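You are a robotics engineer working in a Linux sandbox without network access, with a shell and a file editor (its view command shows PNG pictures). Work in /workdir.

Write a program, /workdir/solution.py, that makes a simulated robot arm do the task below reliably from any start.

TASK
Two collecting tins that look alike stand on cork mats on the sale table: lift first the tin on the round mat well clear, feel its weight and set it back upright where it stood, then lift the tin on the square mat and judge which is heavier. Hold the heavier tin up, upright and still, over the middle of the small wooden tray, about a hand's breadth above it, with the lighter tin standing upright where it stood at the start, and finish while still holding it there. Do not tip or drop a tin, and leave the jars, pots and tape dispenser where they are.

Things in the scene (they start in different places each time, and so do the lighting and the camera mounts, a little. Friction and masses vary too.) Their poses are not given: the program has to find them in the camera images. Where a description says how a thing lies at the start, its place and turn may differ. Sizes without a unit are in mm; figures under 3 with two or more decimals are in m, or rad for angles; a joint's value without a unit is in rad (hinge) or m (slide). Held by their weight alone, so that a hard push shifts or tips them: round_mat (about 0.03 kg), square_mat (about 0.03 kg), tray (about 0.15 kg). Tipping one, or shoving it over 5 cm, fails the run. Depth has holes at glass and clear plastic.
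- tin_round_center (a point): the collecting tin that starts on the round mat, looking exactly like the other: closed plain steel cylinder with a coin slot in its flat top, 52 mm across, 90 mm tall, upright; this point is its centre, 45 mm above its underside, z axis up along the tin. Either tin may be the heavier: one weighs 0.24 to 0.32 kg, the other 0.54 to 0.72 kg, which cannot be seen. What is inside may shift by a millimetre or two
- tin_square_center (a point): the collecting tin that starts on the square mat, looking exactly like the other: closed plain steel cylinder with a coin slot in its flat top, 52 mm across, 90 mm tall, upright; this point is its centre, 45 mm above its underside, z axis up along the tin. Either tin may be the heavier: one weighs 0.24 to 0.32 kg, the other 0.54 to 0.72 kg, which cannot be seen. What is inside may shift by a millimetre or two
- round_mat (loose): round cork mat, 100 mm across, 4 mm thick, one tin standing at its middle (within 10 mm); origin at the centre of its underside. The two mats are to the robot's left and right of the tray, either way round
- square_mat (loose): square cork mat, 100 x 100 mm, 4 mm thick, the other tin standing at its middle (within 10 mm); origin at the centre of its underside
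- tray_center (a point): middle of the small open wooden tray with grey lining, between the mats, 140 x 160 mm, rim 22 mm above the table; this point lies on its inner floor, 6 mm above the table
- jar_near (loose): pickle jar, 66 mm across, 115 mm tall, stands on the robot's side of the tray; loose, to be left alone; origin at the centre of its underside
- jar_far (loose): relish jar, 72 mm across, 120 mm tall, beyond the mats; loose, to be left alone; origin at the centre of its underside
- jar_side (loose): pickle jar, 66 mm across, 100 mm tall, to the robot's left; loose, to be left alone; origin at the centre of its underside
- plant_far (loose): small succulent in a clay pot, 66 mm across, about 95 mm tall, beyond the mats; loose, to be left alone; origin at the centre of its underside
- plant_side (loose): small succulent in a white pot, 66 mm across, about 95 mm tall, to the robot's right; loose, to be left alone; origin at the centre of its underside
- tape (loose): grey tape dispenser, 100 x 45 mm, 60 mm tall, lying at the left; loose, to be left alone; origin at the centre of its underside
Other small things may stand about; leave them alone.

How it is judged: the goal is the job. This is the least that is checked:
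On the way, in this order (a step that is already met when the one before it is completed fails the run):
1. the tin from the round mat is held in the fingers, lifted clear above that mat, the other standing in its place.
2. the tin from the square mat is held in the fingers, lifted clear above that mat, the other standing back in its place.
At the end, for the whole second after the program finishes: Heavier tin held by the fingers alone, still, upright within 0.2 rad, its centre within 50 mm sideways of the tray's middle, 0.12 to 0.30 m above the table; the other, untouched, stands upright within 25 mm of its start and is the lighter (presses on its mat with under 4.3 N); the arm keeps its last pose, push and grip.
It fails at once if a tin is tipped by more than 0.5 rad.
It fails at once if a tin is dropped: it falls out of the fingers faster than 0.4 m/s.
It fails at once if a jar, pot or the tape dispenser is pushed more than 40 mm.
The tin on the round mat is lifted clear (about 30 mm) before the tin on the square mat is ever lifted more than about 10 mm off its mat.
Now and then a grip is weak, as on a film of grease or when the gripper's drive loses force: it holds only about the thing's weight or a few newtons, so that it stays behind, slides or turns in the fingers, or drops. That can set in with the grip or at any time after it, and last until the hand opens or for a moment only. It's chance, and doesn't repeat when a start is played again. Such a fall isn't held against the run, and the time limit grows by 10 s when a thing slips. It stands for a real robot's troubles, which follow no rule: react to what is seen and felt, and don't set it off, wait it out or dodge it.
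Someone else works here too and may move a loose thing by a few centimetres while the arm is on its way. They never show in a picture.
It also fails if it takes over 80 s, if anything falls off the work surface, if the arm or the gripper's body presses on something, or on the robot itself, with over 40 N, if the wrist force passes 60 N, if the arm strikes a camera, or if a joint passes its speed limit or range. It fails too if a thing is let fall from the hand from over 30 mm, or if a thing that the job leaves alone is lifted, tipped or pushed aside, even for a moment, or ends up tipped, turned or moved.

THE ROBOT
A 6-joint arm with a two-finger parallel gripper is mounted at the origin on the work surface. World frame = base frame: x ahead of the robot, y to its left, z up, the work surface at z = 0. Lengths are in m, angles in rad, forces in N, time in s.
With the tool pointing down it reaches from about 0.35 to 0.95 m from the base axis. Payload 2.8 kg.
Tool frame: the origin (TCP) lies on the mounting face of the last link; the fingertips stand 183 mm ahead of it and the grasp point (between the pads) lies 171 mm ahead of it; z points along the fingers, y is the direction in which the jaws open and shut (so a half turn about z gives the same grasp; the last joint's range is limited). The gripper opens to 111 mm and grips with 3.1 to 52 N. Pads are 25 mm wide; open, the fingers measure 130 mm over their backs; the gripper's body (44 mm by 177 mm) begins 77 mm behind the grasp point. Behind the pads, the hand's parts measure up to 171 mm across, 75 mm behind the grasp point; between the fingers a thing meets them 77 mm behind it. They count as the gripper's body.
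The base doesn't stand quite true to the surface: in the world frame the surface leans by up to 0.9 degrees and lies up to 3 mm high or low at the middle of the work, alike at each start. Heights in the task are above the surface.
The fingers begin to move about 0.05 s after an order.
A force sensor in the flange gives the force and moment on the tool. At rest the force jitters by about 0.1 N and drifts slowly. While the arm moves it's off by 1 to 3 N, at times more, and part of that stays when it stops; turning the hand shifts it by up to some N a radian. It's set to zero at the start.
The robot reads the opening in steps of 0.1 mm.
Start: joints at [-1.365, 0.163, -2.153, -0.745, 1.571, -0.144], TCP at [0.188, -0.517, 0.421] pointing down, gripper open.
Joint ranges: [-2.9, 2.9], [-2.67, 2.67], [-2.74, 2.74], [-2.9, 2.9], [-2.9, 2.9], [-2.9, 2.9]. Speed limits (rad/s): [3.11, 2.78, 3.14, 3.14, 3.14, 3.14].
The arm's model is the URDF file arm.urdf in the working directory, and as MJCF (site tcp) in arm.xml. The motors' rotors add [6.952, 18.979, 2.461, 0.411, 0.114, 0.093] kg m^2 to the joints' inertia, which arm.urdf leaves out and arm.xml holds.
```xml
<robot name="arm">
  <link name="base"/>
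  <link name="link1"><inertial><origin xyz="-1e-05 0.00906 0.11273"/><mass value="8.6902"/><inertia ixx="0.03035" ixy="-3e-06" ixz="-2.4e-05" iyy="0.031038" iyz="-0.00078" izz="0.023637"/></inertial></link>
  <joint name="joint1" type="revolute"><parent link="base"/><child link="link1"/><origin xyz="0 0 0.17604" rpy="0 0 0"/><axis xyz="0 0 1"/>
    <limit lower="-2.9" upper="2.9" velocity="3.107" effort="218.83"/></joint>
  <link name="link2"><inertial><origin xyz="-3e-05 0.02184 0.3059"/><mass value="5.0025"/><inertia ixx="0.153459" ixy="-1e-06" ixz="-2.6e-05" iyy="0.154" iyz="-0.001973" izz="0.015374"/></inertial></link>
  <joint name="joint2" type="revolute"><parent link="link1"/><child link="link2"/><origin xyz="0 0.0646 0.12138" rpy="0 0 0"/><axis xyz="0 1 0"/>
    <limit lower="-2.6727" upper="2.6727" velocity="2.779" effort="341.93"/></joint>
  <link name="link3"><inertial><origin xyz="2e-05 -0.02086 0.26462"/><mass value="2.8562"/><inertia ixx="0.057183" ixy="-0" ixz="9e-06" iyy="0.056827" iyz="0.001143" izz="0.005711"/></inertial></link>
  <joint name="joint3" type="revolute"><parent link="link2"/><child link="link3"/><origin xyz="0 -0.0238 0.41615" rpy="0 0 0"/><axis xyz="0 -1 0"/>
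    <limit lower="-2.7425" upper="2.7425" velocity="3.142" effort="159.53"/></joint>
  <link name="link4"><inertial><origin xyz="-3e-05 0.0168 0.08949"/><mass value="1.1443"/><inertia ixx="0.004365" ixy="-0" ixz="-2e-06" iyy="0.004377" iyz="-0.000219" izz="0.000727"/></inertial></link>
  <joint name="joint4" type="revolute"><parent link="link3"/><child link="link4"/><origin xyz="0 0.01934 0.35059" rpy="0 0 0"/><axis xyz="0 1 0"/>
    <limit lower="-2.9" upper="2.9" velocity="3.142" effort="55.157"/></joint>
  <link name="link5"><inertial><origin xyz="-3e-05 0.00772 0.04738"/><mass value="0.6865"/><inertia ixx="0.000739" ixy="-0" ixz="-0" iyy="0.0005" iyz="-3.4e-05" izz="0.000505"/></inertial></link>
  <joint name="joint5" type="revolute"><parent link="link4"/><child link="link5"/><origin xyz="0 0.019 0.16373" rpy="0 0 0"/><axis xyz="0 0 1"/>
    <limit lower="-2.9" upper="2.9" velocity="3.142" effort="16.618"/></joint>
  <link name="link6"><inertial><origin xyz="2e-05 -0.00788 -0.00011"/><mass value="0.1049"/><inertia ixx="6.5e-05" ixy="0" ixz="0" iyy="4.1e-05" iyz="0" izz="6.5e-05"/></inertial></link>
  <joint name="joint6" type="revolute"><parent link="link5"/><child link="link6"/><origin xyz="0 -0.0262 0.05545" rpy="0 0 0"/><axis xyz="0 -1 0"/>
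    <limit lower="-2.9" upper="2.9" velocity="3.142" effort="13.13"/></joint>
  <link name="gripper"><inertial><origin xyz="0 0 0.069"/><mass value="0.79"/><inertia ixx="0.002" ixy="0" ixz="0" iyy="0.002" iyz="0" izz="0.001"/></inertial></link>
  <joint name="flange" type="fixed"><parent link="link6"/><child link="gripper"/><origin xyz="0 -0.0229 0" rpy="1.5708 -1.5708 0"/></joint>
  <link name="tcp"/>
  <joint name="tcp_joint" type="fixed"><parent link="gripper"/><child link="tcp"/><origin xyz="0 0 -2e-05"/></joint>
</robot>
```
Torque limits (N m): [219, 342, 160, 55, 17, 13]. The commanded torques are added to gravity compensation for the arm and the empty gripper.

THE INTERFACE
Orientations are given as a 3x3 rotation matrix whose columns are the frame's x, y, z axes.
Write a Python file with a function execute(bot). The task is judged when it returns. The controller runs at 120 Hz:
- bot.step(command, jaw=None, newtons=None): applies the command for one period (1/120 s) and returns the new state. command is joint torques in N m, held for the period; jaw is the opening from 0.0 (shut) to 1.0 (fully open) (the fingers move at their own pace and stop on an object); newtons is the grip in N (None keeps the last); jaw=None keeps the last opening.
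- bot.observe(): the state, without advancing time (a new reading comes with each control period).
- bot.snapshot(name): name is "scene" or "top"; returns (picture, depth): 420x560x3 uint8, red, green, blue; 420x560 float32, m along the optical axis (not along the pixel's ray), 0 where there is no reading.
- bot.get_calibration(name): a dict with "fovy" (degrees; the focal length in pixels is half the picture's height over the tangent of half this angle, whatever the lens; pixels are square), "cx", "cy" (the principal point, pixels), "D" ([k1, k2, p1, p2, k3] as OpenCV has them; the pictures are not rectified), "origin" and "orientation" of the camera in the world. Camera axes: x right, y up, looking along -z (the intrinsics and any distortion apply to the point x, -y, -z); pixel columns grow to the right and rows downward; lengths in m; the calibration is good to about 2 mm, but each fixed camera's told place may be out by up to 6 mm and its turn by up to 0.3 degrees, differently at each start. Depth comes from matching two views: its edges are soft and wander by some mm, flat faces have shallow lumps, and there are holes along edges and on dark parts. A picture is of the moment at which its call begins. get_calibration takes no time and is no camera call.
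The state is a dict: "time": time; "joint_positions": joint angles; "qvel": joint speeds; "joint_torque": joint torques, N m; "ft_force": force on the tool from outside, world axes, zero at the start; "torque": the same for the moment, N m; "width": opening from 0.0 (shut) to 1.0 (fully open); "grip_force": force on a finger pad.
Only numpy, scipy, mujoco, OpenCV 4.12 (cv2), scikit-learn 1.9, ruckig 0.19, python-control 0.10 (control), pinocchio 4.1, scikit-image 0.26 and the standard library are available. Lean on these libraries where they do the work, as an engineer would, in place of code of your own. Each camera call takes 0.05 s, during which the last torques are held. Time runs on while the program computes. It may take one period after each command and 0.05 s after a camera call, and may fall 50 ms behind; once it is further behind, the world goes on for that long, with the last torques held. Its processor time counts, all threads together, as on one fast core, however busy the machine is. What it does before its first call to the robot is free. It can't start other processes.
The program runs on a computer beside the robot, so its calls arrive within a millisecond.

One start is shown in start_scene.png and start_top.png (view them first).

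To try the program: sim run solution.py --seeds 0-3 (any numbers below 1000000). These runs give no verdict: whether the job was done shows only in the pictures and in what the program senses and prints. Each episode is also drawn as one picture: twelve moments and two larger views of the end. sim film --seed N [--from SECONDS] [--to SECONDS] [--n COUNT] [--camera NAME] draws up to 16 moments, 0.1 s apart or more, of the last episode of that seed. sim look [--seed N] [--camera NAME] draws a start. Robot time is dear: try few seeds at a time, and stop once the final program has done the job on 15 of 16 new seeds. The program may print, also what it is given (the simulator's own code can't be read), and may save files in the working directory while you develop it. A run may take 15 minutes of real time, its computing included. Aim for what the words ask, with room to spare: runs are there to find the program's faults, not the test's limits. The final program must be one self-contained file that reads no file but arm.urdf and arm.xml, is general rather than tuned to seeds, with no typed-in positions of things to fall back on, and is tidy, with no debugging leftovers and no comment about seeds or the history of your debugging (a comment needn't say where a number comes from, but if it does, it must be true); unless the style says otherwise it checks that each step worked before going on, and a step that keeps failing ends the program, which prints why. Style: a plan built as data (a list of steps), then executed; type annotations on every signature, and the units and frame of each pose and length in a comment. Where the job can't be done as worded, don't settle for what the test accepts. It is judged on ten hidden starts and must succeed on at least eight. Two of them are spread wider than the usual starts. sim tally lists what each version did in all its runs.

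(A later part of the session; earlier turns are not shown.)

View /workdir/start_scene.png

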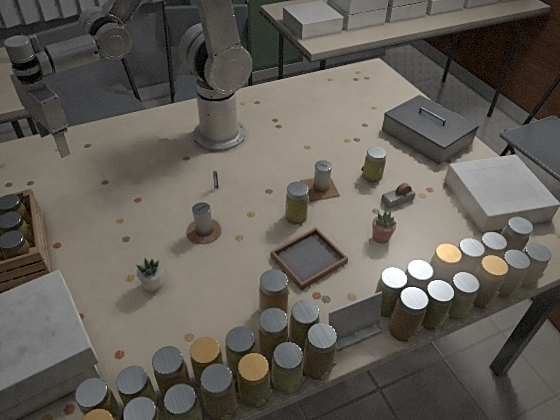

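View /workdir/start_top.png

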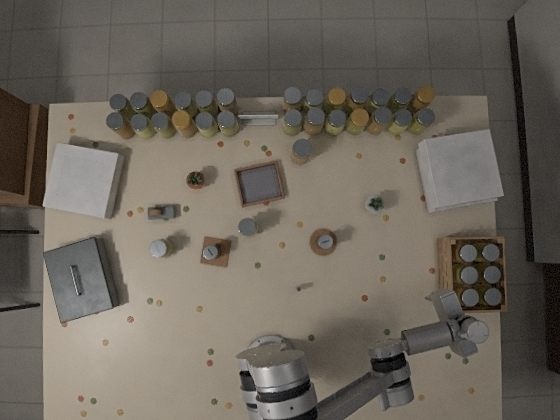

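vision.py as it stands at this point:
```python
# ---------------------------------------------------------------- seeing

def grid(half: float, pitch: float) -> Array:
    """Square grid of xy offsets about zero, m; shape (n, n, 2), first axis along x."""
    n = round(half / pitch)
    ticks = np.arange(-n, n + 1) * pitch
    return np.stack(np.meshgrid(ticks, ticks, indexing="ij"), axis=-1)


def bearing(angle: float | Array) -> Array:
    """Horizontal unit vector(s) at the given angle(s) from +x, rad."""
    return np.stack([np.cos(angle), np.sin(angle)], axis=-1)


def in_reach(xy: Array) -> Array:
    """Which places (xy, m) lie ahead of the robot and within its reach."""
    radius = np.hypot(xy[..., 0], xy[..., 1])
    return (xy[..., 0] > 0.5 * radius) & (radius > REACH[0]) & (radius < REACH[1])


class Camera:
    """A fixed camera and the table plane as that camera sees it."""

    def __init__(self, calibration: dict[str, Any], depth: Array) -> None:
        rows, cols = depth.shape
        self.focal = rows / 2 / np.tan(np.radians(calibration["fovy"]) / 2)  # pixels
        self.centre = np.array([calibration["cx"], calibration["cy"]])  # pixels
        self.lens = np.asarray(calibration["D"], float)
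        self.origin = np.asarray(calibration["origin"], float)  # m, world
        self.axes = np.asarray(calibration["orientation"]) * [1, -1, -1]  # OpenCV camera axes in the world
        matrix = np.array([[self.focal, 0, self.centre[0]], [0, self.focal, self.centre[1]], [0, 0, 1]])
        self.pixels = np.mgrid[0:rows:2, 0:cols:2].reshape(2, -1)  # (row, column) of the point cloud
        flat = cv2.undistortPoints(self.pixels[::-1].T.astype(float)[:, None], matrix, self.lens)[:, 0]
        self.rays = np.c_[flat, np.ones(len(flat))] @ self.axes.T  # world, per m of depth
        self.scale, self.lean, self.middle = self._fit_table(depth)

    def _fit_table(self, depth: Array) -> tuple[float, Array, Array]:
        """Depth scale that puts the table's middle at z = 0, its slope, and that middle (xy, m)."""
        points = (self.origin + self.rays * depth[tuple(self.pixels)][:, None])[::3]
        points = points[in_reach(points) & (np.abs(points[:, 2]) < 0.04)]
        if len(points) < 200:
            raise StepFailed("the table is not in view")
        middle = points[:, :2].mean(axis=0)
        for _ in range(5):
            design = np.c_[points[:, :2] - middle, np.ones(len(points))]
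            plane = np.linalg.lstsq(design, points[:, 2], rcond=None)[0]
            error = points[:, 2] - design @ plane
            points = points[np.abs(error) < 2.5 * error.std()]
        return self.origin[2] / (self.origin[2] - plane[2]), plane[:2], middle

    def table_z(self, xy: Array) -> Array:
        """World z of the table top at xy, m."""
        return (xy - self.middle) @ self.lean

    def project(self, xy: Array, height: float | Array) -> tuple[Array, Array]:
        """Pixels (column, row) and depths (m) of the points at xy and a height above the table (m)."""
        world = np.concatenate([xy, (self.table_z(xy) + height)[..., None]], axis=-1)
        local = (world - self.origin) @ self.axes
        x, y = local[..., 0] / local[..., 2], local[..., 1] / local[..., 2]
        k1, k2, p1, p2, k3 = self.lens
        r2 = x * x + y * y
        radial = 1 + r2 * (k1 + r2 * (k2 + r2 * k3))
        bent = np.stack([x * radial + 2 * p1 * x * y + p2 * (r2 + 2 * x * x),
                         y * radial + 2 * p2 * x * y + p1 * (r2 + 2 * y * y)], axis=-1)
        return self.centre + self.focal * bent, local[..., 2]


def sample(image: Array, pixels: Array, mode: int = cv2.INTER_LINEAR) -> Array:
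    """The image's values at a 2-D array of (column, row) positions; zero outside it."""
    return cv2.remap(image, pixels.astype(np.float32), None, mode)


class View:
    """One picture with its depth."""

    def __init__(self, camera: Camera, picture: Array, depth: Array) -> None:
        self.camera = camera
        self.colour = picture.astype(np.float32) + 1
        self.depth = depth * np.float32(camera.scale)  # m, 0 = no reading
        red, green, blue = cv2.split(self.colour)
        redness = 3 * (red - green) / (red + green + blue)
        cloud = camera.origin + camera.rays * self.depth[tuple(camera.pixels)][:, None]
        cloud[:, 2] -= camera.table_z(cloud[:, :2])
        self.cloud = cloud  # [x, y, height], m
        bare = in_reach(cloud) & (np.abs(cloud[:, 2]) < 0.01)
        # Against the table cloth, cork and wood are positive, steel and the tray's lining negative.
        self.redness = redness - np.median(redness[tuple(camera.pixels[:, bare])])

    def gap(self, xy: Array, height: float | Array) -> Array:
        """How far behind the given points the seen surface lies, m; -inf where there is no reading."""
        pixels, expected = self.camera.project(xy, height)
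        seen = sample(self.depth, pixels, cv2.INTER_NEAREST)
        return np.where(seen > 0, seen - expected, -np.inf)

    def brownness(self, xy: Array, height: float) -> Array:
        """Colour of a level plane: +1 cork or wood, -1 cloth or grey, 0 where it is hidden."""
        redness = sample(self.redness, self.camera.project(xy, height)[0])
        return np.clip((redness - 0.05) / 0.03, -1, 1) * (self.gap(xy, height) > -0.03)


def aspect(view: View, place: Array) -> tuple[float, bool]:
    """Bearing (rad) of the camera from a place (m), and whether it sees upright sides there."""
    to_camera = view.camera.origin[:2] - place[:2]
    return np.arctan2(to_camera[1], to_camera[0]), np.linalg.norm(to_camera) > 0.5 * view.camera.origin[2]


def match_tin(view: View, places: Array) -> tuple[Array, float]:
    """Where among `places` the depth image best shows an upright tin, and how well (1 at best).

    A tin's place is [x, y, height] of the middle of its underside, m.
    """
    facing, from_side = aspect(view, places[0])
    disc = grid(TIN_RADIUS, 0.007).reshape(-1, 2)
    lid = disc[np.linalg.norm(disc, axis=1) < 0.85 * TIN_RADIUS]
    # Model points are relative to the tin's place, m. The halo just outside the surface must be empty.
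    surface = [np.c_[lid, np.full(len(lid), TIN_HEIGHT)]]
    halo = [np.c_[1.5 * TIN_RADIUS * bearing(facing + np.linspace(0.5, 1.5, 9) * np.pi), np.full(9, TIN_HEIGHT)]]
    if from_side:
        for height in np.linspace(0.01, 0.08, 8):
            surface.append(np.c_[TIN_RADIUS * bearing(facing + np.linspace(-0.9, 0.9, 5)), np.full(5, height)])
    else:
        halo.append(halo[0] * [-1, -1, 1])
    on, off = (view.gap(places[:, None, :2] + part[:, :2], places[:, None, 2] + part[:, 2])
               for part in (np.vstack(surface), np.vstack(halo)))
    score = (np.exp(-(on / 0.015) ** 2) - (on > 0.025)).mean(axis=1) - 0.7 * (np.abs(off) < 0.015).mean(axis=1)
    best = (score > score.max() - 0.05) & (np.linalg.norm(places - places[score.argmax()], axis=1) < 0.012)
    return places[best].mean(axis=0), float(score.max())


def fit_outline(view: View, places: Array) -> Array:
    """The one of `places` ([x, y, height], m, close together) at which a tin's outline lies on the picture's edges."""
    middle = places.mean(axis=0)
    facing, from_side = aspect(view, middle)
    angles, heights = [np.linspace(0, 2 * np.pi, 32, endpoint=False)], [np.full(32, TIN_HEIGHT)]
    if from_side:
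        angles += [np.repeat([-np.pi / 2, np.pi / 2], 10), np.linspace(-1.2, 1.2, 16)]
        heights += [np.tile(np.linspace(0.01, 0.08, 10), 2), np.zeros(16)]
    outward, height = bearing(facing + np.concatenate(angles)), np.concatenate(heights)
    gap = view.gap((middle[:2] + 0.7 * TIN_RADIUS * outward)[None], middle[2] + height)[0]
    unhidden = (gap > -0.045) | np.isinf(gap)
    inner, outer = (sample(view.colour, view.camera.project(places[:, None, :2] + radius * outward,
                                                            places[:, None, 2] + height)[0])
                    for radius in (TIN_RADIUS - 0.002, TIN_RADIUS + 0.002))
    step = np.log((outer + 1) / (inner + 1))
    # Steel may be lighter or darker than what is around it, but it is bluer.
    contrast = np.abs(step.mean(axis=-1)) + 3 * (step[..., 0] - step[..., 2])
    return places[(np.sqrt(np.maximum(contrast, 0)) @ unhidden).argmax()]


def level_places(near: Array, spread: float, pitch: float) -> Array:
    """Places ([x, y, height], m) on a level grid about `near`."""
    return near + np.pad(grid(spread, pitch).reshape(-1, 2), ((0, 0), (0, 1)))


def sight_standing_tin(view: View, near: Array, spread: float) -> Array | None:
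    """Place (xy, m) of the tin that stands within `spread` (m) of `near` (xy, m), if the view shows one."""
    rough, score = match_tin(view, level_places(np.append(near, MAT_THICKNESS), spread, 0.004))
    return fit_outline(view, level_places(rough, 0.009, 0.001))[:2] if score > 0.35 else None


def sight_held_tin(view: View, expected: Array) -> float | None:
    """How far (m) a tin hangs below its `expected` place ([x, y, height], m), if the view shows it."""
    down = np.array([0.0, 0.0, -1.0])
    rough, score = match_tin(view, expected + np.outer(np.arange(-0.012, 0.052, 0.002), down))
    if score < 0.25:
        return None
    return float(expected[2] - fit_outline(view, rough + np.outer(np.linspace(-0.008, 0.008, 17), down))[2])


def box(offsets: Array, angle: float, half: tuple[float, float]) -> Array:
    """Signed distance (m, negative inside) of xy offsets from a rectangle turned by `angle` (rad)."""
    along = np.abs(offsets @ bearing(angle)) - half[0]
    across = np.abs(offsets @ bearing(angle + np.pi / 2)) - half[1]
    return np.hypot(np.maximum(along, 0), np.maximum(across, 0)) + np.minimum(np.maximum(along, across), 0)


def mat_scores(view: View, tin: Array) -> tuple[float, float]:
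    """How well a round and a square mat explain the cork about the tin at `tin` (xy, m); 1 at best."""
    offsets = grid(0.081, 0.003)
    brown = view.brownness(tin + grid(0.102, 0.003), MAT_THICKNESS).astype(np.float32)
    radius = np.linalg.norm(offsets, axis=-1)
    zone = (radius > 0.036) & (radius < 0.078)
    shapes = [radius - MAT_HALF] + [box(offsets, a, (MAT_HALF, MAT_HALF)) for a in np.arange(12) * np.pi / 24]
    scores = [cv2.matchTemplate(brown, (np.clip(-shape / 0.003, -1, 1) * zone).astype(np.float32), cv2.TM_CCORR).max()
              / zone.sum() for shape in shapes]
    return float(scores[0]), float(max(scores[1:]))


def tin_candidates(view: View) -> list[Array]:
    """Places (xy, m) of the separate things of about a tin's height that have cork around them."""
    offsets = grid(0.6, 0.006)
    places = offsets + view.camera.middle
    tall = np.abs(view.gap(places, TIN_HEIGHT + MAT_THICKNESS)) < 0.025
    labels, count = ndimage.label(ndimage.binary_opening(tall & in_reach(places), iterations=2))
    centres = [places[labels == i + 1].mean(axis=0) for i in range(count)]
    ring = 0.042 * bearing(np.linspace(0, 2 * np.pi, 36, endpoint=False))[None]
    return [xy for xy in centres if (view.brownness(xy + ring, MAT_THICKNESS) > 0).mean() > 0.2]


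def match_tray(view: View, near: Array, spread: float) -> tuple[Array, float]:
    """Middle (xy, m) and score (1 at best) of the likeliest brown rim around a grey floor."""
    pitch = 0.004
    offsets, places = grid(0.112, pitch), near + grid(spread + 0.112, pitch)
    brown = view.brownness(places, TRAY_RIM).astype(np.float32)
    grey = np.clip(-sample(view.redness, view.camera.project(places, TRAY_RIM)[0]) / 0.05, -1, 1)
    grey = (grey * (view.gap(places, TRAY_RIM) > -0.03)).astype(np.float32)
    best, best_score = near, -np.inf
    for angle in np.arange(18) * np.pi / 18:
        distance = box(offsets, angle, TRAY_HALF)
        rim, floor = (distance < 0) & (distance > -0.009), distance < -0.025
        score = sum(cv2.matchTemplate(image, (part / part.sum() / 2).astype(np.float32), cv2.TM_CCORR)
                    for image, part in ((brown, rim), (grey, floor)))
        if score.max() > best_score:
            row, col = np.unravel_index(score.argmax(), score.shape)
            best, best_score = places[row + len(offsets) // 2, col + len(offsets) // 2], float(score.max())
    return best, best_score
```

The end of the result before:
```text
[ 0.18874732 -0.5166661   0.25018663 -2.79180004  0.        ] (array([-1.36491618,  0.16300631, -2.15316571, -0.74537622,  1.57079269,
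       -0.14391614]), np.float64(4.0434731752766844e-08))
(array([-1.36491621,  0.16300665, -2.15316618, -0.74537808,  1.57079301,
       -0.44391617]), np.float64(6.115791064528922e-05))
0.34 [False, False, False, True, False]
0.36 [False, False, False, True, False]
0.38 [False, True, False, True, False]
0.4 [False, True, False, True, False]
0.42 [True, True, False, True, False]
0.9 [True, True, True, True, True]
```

```bash
cd /workdir; time sim run dev.py --seeds 0-3; ls pics
```

```text
seed 0: ran (38.72 s, 0.06 s of it while the program computed)
  peaks (forces smoothed over 0.04 s; joint_speed as a share of its limit): {'wrist_N': 16.88, 'joint_speed': 0.5}
  printed:
    tins at round [0.461 0.266] square [ 0.517 -0.171] tray at [0.541 0.063]
    DBG grasp 0.035 -2.27 0.0
    DBG hover scene [0. 0.] 0.5599212611026205
    DBG hover top None 0.11807486621622523
    DBG down [ 2. -1.] 0.652957132487538
    DBG grip 0.050628244412400866 39.995204717852175
    DBG weigh round [ 1.113  1.144 -7.307  0.214 -0.195  0.   ] off -1.6 39.6 sag 0.0020000000000000018
    DBG touchdown True -0.0007228718707889964
    DBG reweigh [-0.06  0.15  6.18  0.    0.    0.  ]
    DBG after [ 3. -0.]
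    DBG grasp 0.035 -1.92 0.0
    DBG hover scene [1. 0.] 0.6529713559527074
    DBG hover top None 0.029565522134279668
    DBG down [-1.  0.] 0.7999431670685003
    DBG grip 0.05083832011535689 39.97254916531119
    DBG weigh square [ 3.550e-01  1.221e+00 -4.067e+00  1.940e-01 -8.100e-02  1.000e-03] off -2.3 51.7 sag 0.0
    DBG touchdown True -0.00012287187078900003
    DBG reweigh [ 0.07 -0.2   3.43 -0.   -0.   -0.  ]
    DBG after [1. 1.]
    DBG grasp 0.035 -2.09 0.0
    DBG hover scene [ 3. -1.] 0.5559631293293799
    DBG hover top None 0.04850170278198355
    DBG down [1. 0.] 0.6316571948758705
    DBG grip 0.05178366077865898 39.98094519793085
    DBG weigh round [ 0.553  1.183 -6.774  0.195 -0.128  0.008] off -2.1 34.4 sag -0.0010000000000000009
    DBG end [ 0.68  1.26 -6.38  0.2  -0.13  0.01] 0.0 (array([0.53704745, 0.06349695]), 0.9341145157814026)
    LOG data/r8709912877.pkl
seed 1: ran (25.82 s, 0.06 s of it while the program computed)
  peaks (forces smoothed over 0.04 s; joint_speed as a share of its limit): {'wrist_N': 16.69, 'joint_speed': 0.51}
  printed:
    tins at round [ 0.463 -0.303] square [0.45 0.25] tray at [0.512 0.054]
    DBG grasp 0.035 -1.74 0.0
    DBG hover scene [ 0. -1.] 0.6009995357027523
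    DBG hover top None 0.05415925270101152
    DBG down [0. 0.] 0.6932266379590251
    DBG touch 0.6805040160459291 0.06585873287671233 0.006929366438356167
    DBG grip 0.05178366077865898 39.988633093271346
    DBG weigh round [ 3.340e-01 -3.200e-02 -2.635e+00  5.000e-03  1.000e-02  2.000e-03] off 4.0 1.3 sag 0.0010000000000000009
    DBG touchdown True -2.2871870788997162e-05
    DBG reweigh [ 0.01  0.02  2.85 -0.01 -0.01 -0.  ]
    DBG after [0. 0.]
    DBG grasp 0.035 -2.09 0.0
    DBG hover scene [1. 0.] 0.5659913190831692
    DBG hover top None 0.06489131687327689
    DBG down [-1.  0.] 0.7238253667221667
    DBG grip 0.05157358507570296 39.95674608822192
    DBG weigh square [ 0.412 -0.636 -4.34  -0.053 -0.075  0.005] off -21.1 -1.8 sag 0.0
    DBG end [ 0.62 -0.4  -3.65 -0.06 -0.08  0.01] 0.0010000000000000009 (array([0.5360806 , 0.03756038]), 0.9714546203613281)
    LOG data/r8700987857.pkl
seed 2: ran (28.11 s, 0.06 s of it while the program computed)
  peaks (forces smoothed over 0.04 s; joint_speed as a share of its limit): {'wrist_N': 16.8, 'joint_speed': 0.51}; upsets: ['tray was moved 19 mm at 2.0 s']
  printed:
    tins at round [0.363 0.224] square [ 0.515 -0.238] tray at [0.495 0.085]
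    DBG grasp 0.035 -2.09 0.0
    DBG hover scene [ 5. -3.] 0.5746755088153825
    DBG hover top None 0.0475459502547984
    DBG down [-13.   8.] 0.5694540670877206
    DBG touch 0.49971652950901563 0.05798089401586158 0.0029904470079307917
    DBG grip 0.05052320656092285 39.86969676843728
    DBG weigh round [-1.100e-01 -3.510e-01 -3.245e+00 -4.000e-03 -3.400e-02  1.000e-03] off -9.7 4.1 sag 0.0020000000000000087
    DBG touchdown True -2.2871870788997162e-05
    DBG reweigh [0.47 0.14 3.6  0.   0.04 0.  ]
    DBG after [-12.   6.]
    DBG grasp 0.035 -2.09 0.0
    DBG hover scene [0. 0.] 0.6957449209748391
    DBG hover top None 0.05860482706071446
    DBG down [-10.   2.] 0.6656429822538196
    DBG touch 0.700002411805772 0.05735066690699351 0.002675333453496756
    DBG grip 0.050628244412400866 39.97587414924055
    DBG weigh square [-2.900e-02 -1.330e-01 -6.099e+00  0.000e+00 -2.000e-02  1.000e-03] off -2.9 1.7 sag -0.0020000000000000018
    DBG end [ 0.16 -0.3  -5.65 -0.   -0.01  0.  ] 0.0 (array([0.51099436, 0.07713731]), 0.978264570236206)
    LOG data/r8700502651.pkl
seed 3: ran (38.84 s, 0.06 s of it while the program computed)
  peaks (forces smoothed over 0.04 s; joint_speed as a share of its limit): {'wrist_N': 17.19, 'joint_speed': 0.51}; upsets: ['tray was moved 25 mm at 12.6 s']
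  printed:
    tins at round [ 0.383 -0.267] square [0.495 0.242] tray at [0.551 0.063]
    DBG grasp 0.035 -1.74 0.0
    DBG hover scene [0. 0.] 0.5642107132025737
    DBG hover top None 0.027432740580959715
    DBG down [-11.   1.] 0.6030723160379877
    DBG touch -0.4706984968786637 0.055670061283345354 -0.0018350306416726782
    DBG grip 0.05083832011535689 6.03277313962462
    DBG weigh round [-0.054 -0.035 -5.994  0.    -0.028  0.   ] off -4.5 0.9 sag 0.0020000000000000018
    DBG touchdown True 0.002677128129211004
    DBG reweigh [ 0.01 -0.19  6.05 -0.    0.03 -0.  ]
    DBG after [-2.  1.]
    DBG grasp 0.034 -2.44 0.0
    DBG hover scene [-1.  1.] 0.6584521136553895
    DBG hover top None 0.08006183008287433
    DBG down [-9.  6.] 0.6625569057360583
    DBG grip 0.050733282263878875 39.93086584378034
    DBG weigh square [-0.346 -0.178 -2.72  -0.094  0.056  0.003] off -13.4 -38.0 sag 0.0
    DBG touchdown True -0.00022287187078899595
    DBG reweigh [ 0.11 -0.15  3.27  0.    0.01 -0.  ]
    DBG after [ 1. -3.]
    DBG grasp 0.035 -1.74 0.0
    DBG hover scene [-1.  1.] 0.6168100410609967
    DBG hover top None 0.03341653032782677
    DBG down [0. 0.] 0.5422592680861096
    DBG grip 0.05052320656092285 39.972735260089394
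    DBG weigh round [-4.340e-01 -2.560e-01 -6.258e+00 -3.000e-03 -1.400e-02 -4.000e-03] off -2.3 -0.1 sag 0.0010000000000000009
    DBG end [-0.03 -0.23 -5.62 -0.   -0.02 -0.  ] -0.001799999999999996 (array([0.5507647 , 0.08342176]), 0.894017219543457)
    LOG data/r8712721906.pkl
seed 0 drawn, picture: /workdir/pics/film_12_0.png
seed 1 drawn, picture: /workdir/pics/film_12_1.png
seed 2 drawn, picture: /workdir/pics/film_12_2.png
seed 3 drawn, picture: /workdir/pics/film_12_3.png
4 run
film_12_0.png
film_12_1.png
film_12_2.png
film_12_3.png

real	0m39.326s
user	0m0.019s
sys	0m0.011s
```

View /workdir/pics/film_12_2.png

```bash
cd /workdir; cat > plot.py <<'E'
import sys,pickle,numpy as np,matplotlib;matplotlib.use('Agg');import matplotlib.pyplot as P
fs=sys.argv[1:];fig,A=P.subplots(5,len(fs),figsize=(min(22,11*len(fs)),13),squeeze=False,sharex='col')
for a,f in zip(A.T,fs):
    L=pickle.load(open(f,'rb'))['log'];t=L[:,0]
    a[0].plot(t,L[:,13:16],lw=.7);a[0].set_ylim(-10,8);a[1].plot(t,L[:,16:19],lw=.7)
    a[2].plot(t,L[:,19]*111,t,L[:,20],t,L[:,26]*111,lw=.7);a[3].plot(t,L[:,21:24]);a[4].plot(t[1:],(L[1:,1:7]-L[1:,7:13])*1e3,lw=.7)
    for x in a:x.grid()
P.tight_layout();P.savefig('a.png',dpi=90)
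E
python plot.py data/r8709912877.pkl data/r8712721906.pkl
```

View /workdir/a.png

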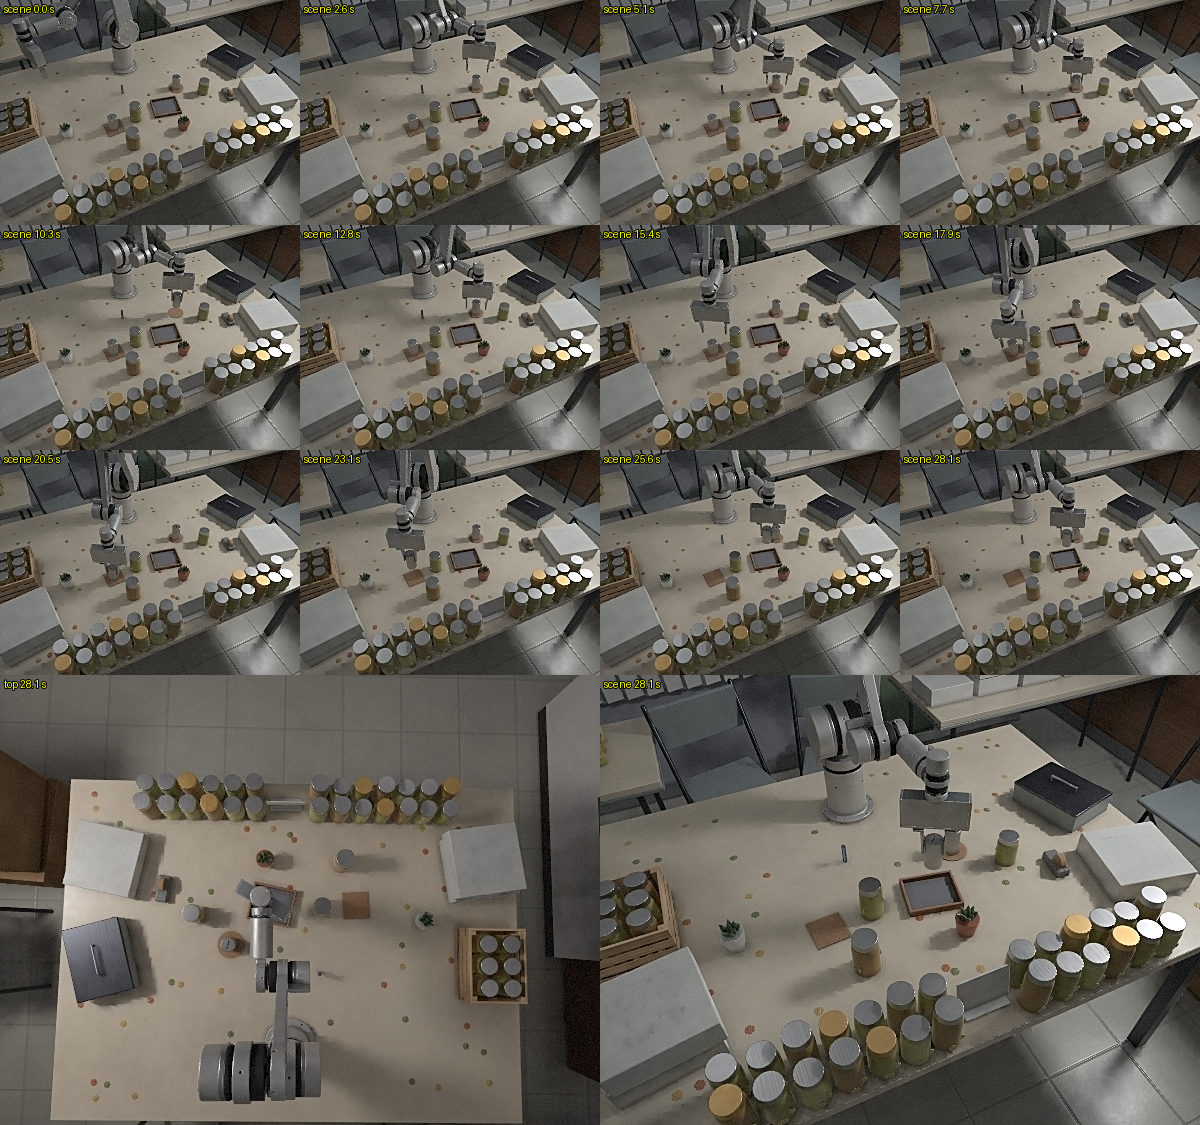

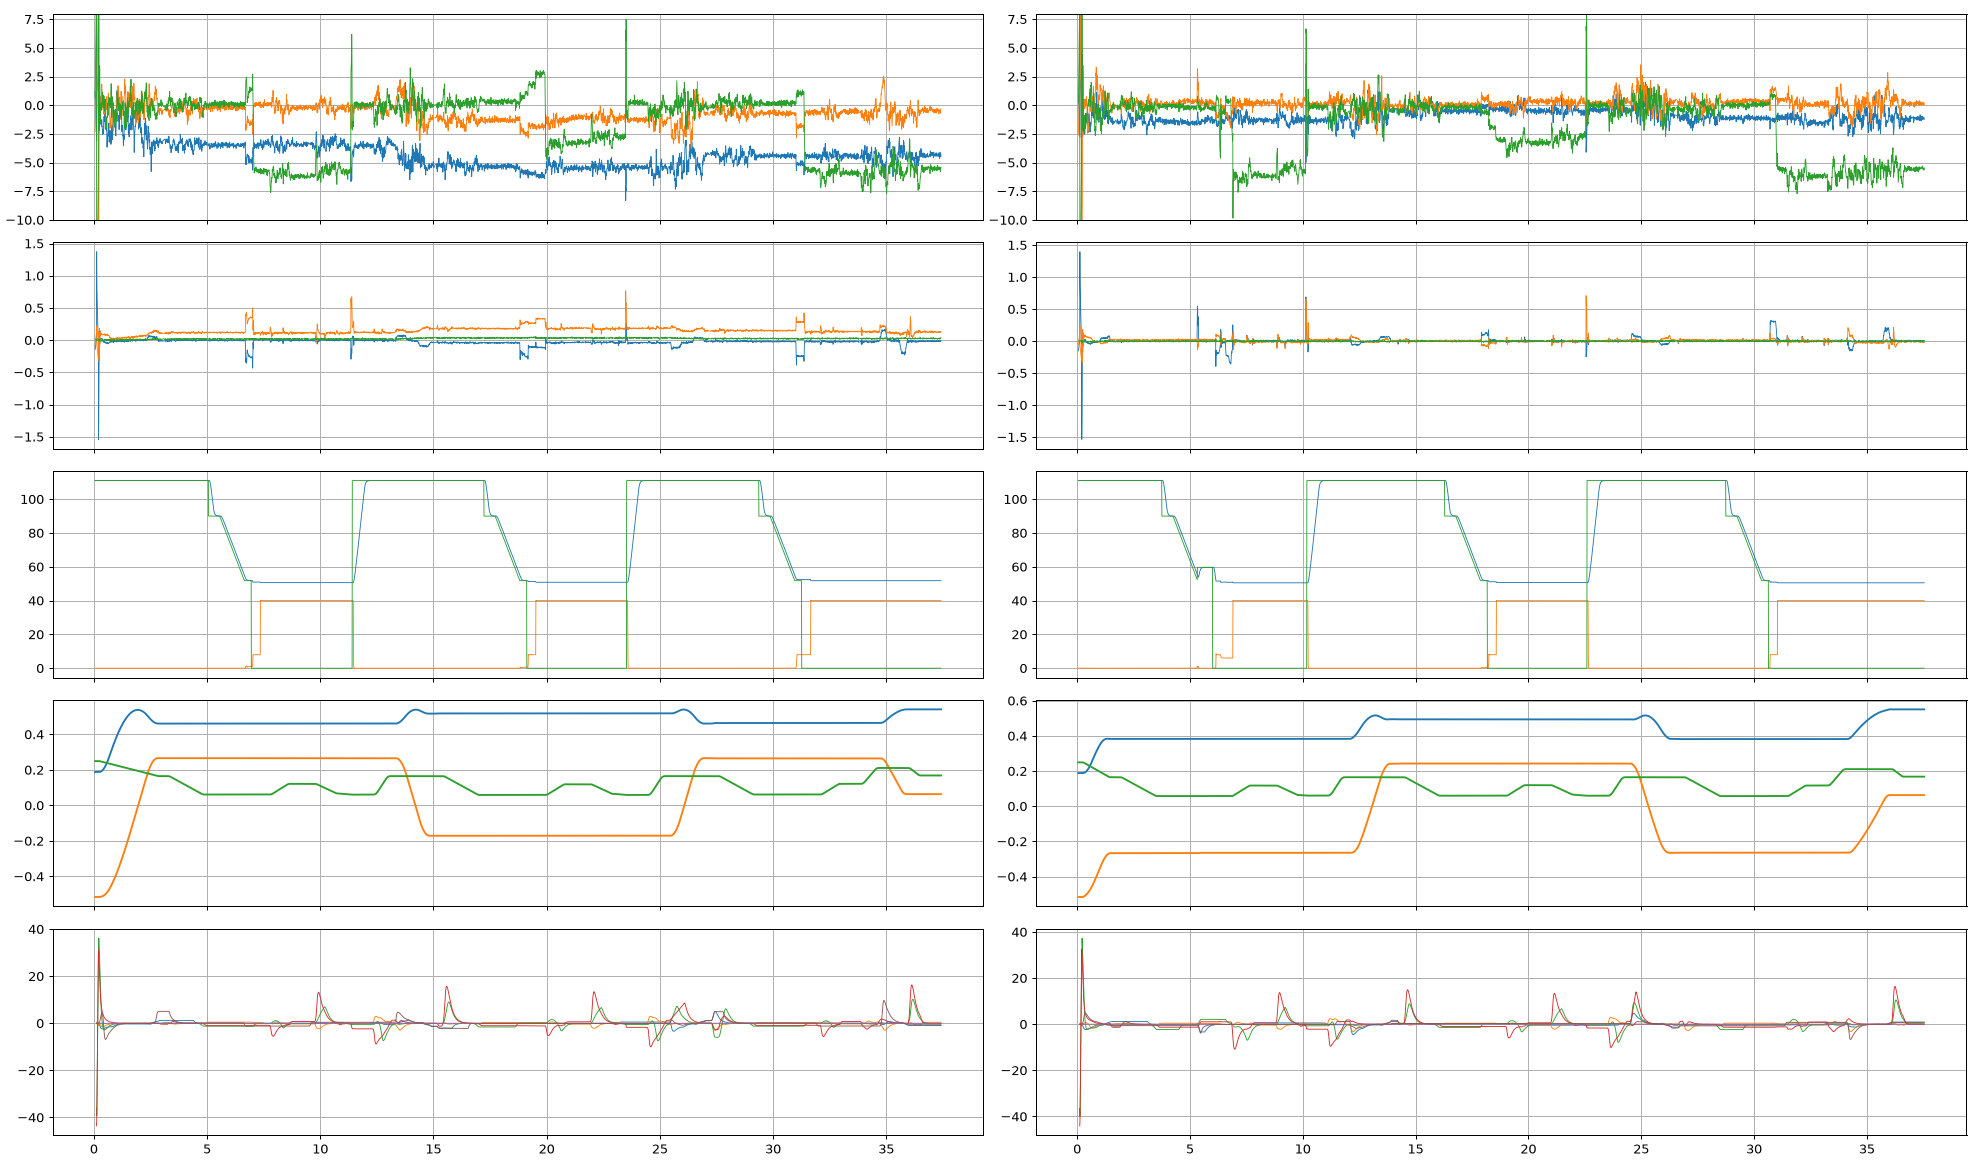

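```bash
cd /workdir; cat > t2.py <<'E'
import pickle,glob,sys
exec(open('head.py').read()+open('vision.py').read())
rows=[]
for f in sys.argv[1:]:
    d=pickle.load(open(f,'rb'));cam=None;tiles=[]
    for t,n,(im,dp),pose in d['snaps']:
        if n!='scene':continue
        if cam is None: cam=Camera(d['cal'][n],dp);continue
        if not(pose[2]<.08 or abs(pose[2]-.165)<1e-6):continue
        v=View(cam,im,dp);r,s=match_tin(v,level_places(np.r_[pose[:2],.004],.06,.004));x=sight_standing_tin(v,pose[:2],.06)
        if x is None: x=r[:2]
        print(round(t,1),round(s,2),((r[:2]-pose[:2])*1e3).round(),((x-pose[:2])*1e3).round())
        p0=cam.project(x,.05)[0].astype(int);o=cv2.resize(im[p0[1]-28:p0[1]+28,p0[0]-25:p0[0]+25,::-1],None,fx=5,fy=5,interpolation=cv2.INTER_CUBIC)
        for h in(.004,.094):
            for p in cam.project(x+.026*bearing(np.linspace(0,6.28,24)),h)[0]: cv2.circle(o,tuple(((p-p0+[25.5,28.5])*5-.5).round().astype(int).tolist()),1,(0,255,0),-1)
        tiles.append(o)
    rows.append(np.hstack((tiles+[0*o]*8)[:8]));print()
cv2.imwrite('a.png',np.vstack(rows))
E
python t2.py data/r*.pkl
cat > fr.py <<'E'
import pickle,glob,sys,matplotlib;matplotlib.use('Agg');import matplotlib.pyplot as P
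exec(open('head.py').read()+open('vision.py').read()+open('arm_part.py').read())
m=Model();fig,A=P.subplots(2,3,figsize=(18,9))
for f in sorted(glob.glob('data/r*'))[:4]:
    L=pickle.load(open(f,'rb'))['log'][60:];q=ndimage.gaussian_filter1d(L[:,1:7],3,axis=0);t=L[:,0]
    v=np.gradient(q,t,axis=0);a=np.gradient(v,t,axis=0);tau=ndimage.gaussian_filter1d(L[:,28:34],3,axis=0)
    r=np.array([tau[i]-m.torque(q[i],v[i],a[i]) for i in range(len(q))]);k=L[:,20]<1
    for j in range(6):A.flat[j].plot(v[k,j],r[k,j],'.',ms=1);A.flat[j].grid(True)
P.tight_layout();P.savefig('b.png',dpi=90)
E
python fr.py
```

View /workdir/a.png

View /workdir/b.png

```text
3.1 0.57 [-8.  2.] [-1.  1.]
5.3 0.57 [-10.   6.] [-19.  11.]
13.8 0.54 [-8.  8.] [-16.  12.]
15.8 0.7 [-4.  2.] [-1.  3.]
17.8 0.67 [-5.  3.] [-9.  5.]

1.7 0.6 [  5. -15.] [ 12. -13.]
3.8 0.69 [  6. -12.] [ 12. -12.]
12.2 0.61 [ 7. -5.] [14. -4.]
14.3 0.57 [ 5. -7.] [ 12. -10.]
16.4 0.72 [ 6. -8.] [ 11. -10.]

3.0 0.56 [-16.   6.] [-9.  4.]
5.0 0.65 [-15.   3.] [-9.  4.]
13.2 0.72 [-13.   7.] [-6.  4.]
15.0 0.65 [-12.   4.] [-7.  1.]
17.2 0.8 [-12.   0.] [-9.  1.]
25.4 0.77 [-13.   3.] [-7.  3.]
27.1 0.56 [-13.   7.] [-6.  4.]
29.3 0.63 [-16.   7.] [-9.  5.]

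1.7 0.56 [-2. -3.] [5. 1.]
3.7 0.6 [-1. -1.] [-5.  1.]
12.0 0.6 [-2. -4.] [3. 0.]
14.1 0.66 [0. 2.] [ 4. -1.]
16.2 0.66 [-2.  4.] [ 7. -4.]
24.4 0.76 [2. 1.] [ 5. -4.]
26.5 0.62 [ 1. -3.] [ 3. -1.]
28.7 0.54 [-2. -4.] [ 6. -2.]
```

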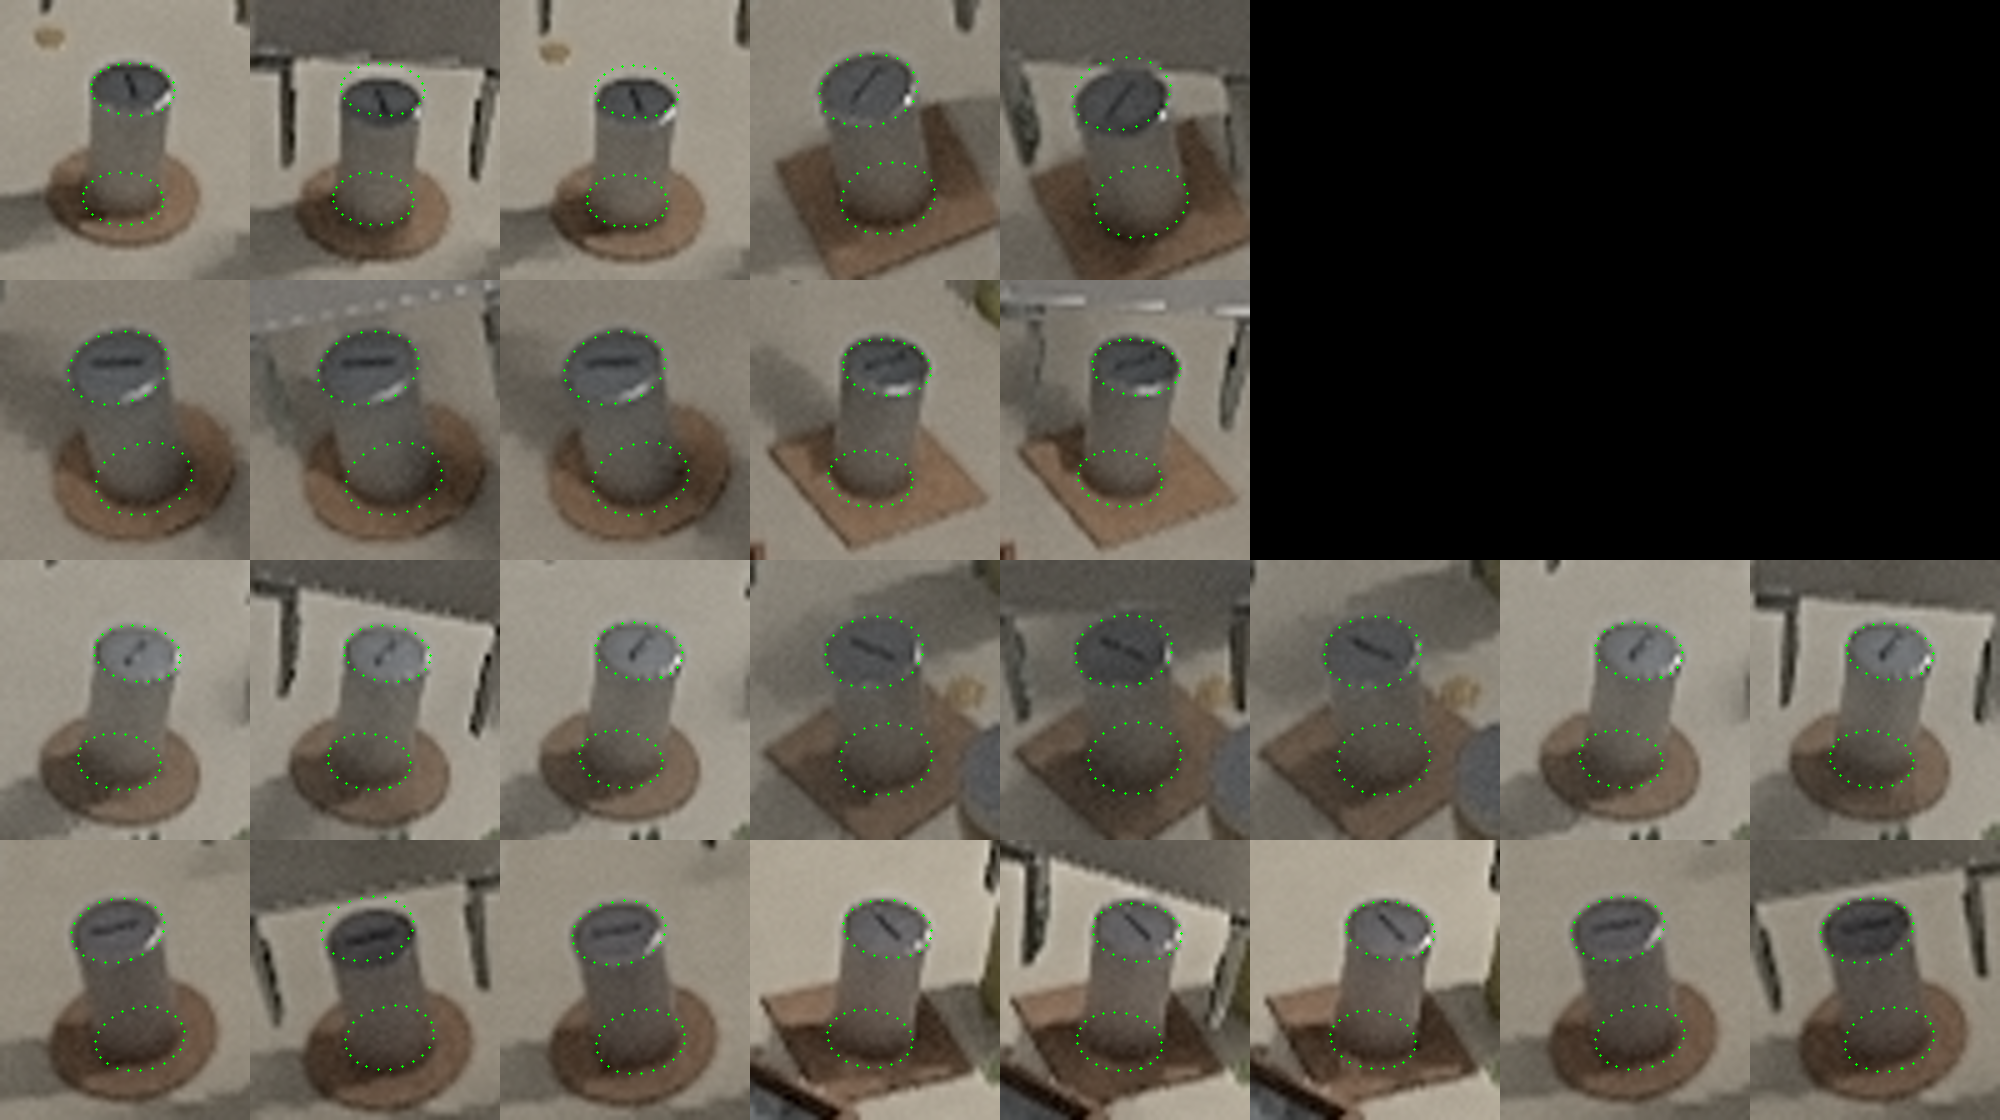

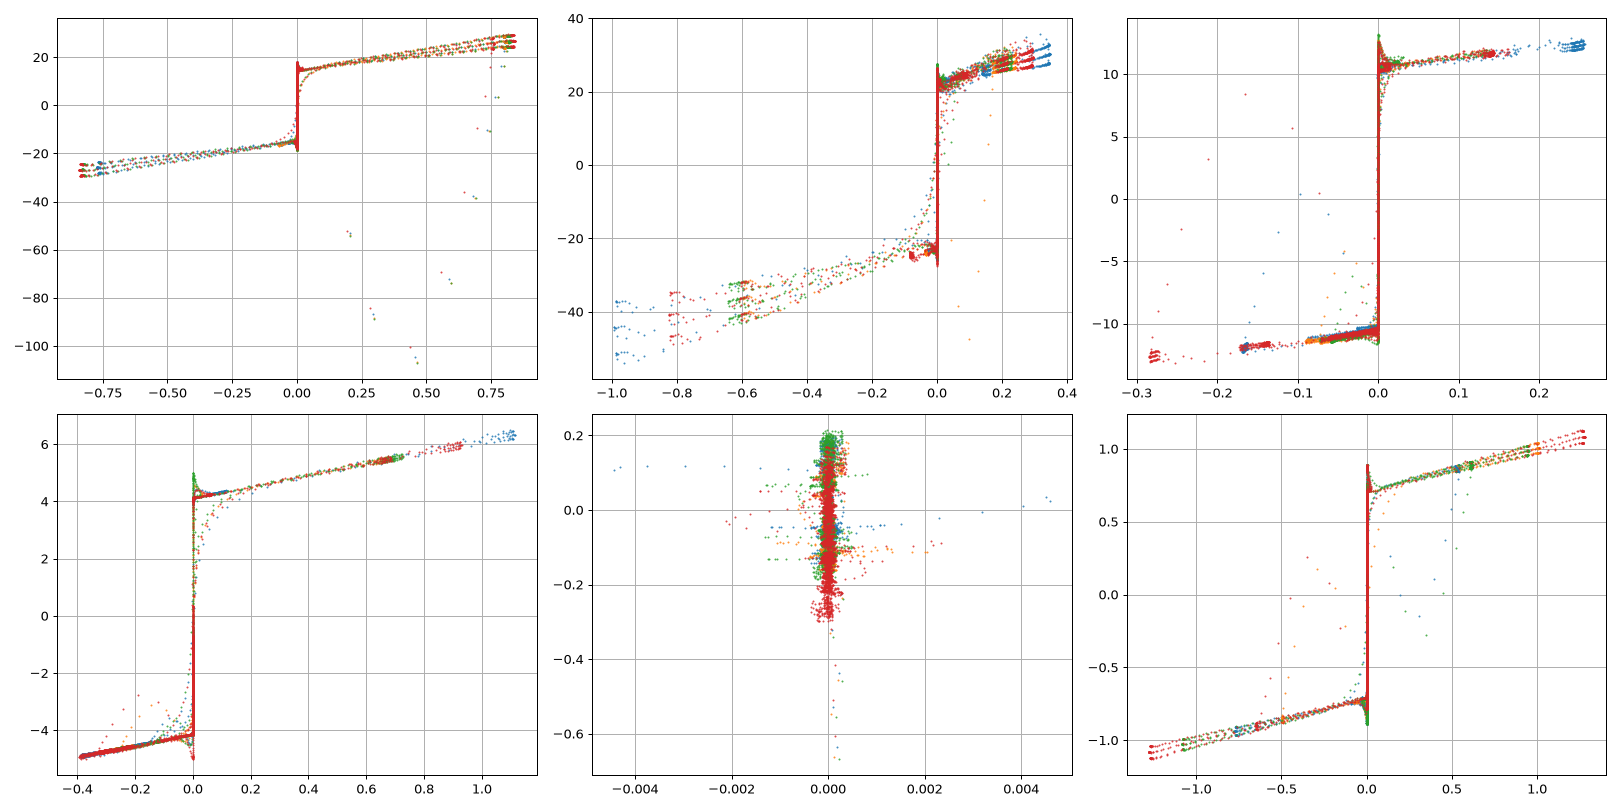

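```bash
cd /workdir; python - <<'E'
s=open('vision.py').read()
s=s.replace('''        angles += [np.repeat([-np.pi / 2, np.pi / 2], 10), np.linspace(-1.2, 1.2, 16)]
        heights += [np.tile(np.linspace(0.01, 0.08, 10), 2), np.zeros(16)]''','''        angles += [np.repeat([-np.pi / 2, np.pi / 2], 10), np.linspace(-1.0, 1.0, 4)]
        heights += [np.tile(np.linspace(0.01, 0.08, 10), 2), np.zeros(4)]''')
s=s.replace("np.sqrt(np.maximum(contrast, 0))","np.clip(contrast, 0, 0.5)").replace("level_places(rough, 0.009, 0.001)","level_places(rough, 0.012, 0.001)")
open('vision.py','w').write(s)
E
python t2.py data/r*.pkl; cp a.png b.png; python t1.py | cut -c1-120
```

```text
3.1 0.57 [-8.  2.] [-1.  0.]
5.3 0.57 [-10.   6.] [-6.  3.]
13.8 0.54 [-8.  8.] [-4.  5.]
15.8 0.7 [-4.  2.] [-1.  3.]
17.8 0.67 [-5.  3.] [-1.  4.]

1.7 0.6 [  5. -15.] [ 12. -13.]
3.8 0.69 [  6. -12.] [ 12. -12.]
12.2 0.61 [ 7. -5.] [14. -5.]
14.3 0.57 [ 5. -7.] [ 12. -11.]
16.4 0.72 [ 6. -8.] [ 11. -10.]

3.0 0.56 [-16.   6.] [-9.  4.]
5.0 0.65 [-15.   3.] [-8.  3.]
13.2 0.72 [-13.   7.] [-6.  4.]
15.0 0.65 [-12.   4.] [-6.  1.]
17.2 0.8 [-12.   0.] [-9.  1.]
25.4 0.77 [-13.   3.] [-6.  3.]
27.1 0.56 [-13.   7.] [-6.  4.]
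29.3 0.63 [-16.   7.] [-9.  4.]

1.7 0.56 [-2. -3.] [6. 0.]
3.7 0.6 [-1. -1.] [6. 1.]
12.0 0.6 [-2. -4.] [ 4. -1.]
14.1 0.66 [0. 2.] [ 4. -2.]
16.2 0.66 [-2.  4.] [ 5. -3.]
24.4 0.76 [2. 1.] [ 4. -4.]
26.5 0.62 [ 1. -3.] [ 4. -2.]
28.7 0.54 [-2. -4.] [ 6. -2.]

7175.pkl 2
  cand [0.364 0.22 ] mat [0.84 0.73] [0.72 0.62]
Traceback (most recent call last):
  File "/workdir/t1.py", line 18, in <module>
    r=T(match_tin,v,c,.06);x=T(fit_outline,v,r.xy);o.append('%.2f %s %s'%(r.match,((r.xy-c)*1e3).round(),((x-c)*1e3).round()))
  File "/workdir/t1.py", line 6, in T
    t=time.process_time();r=f(*a);tm[f.__name__]=max(tm.get(f.__name__,0),time.process_time()-t);return r
                            ~^^^^
TypeError: match_tin() takes 2 positional arguments but 3 were given
```

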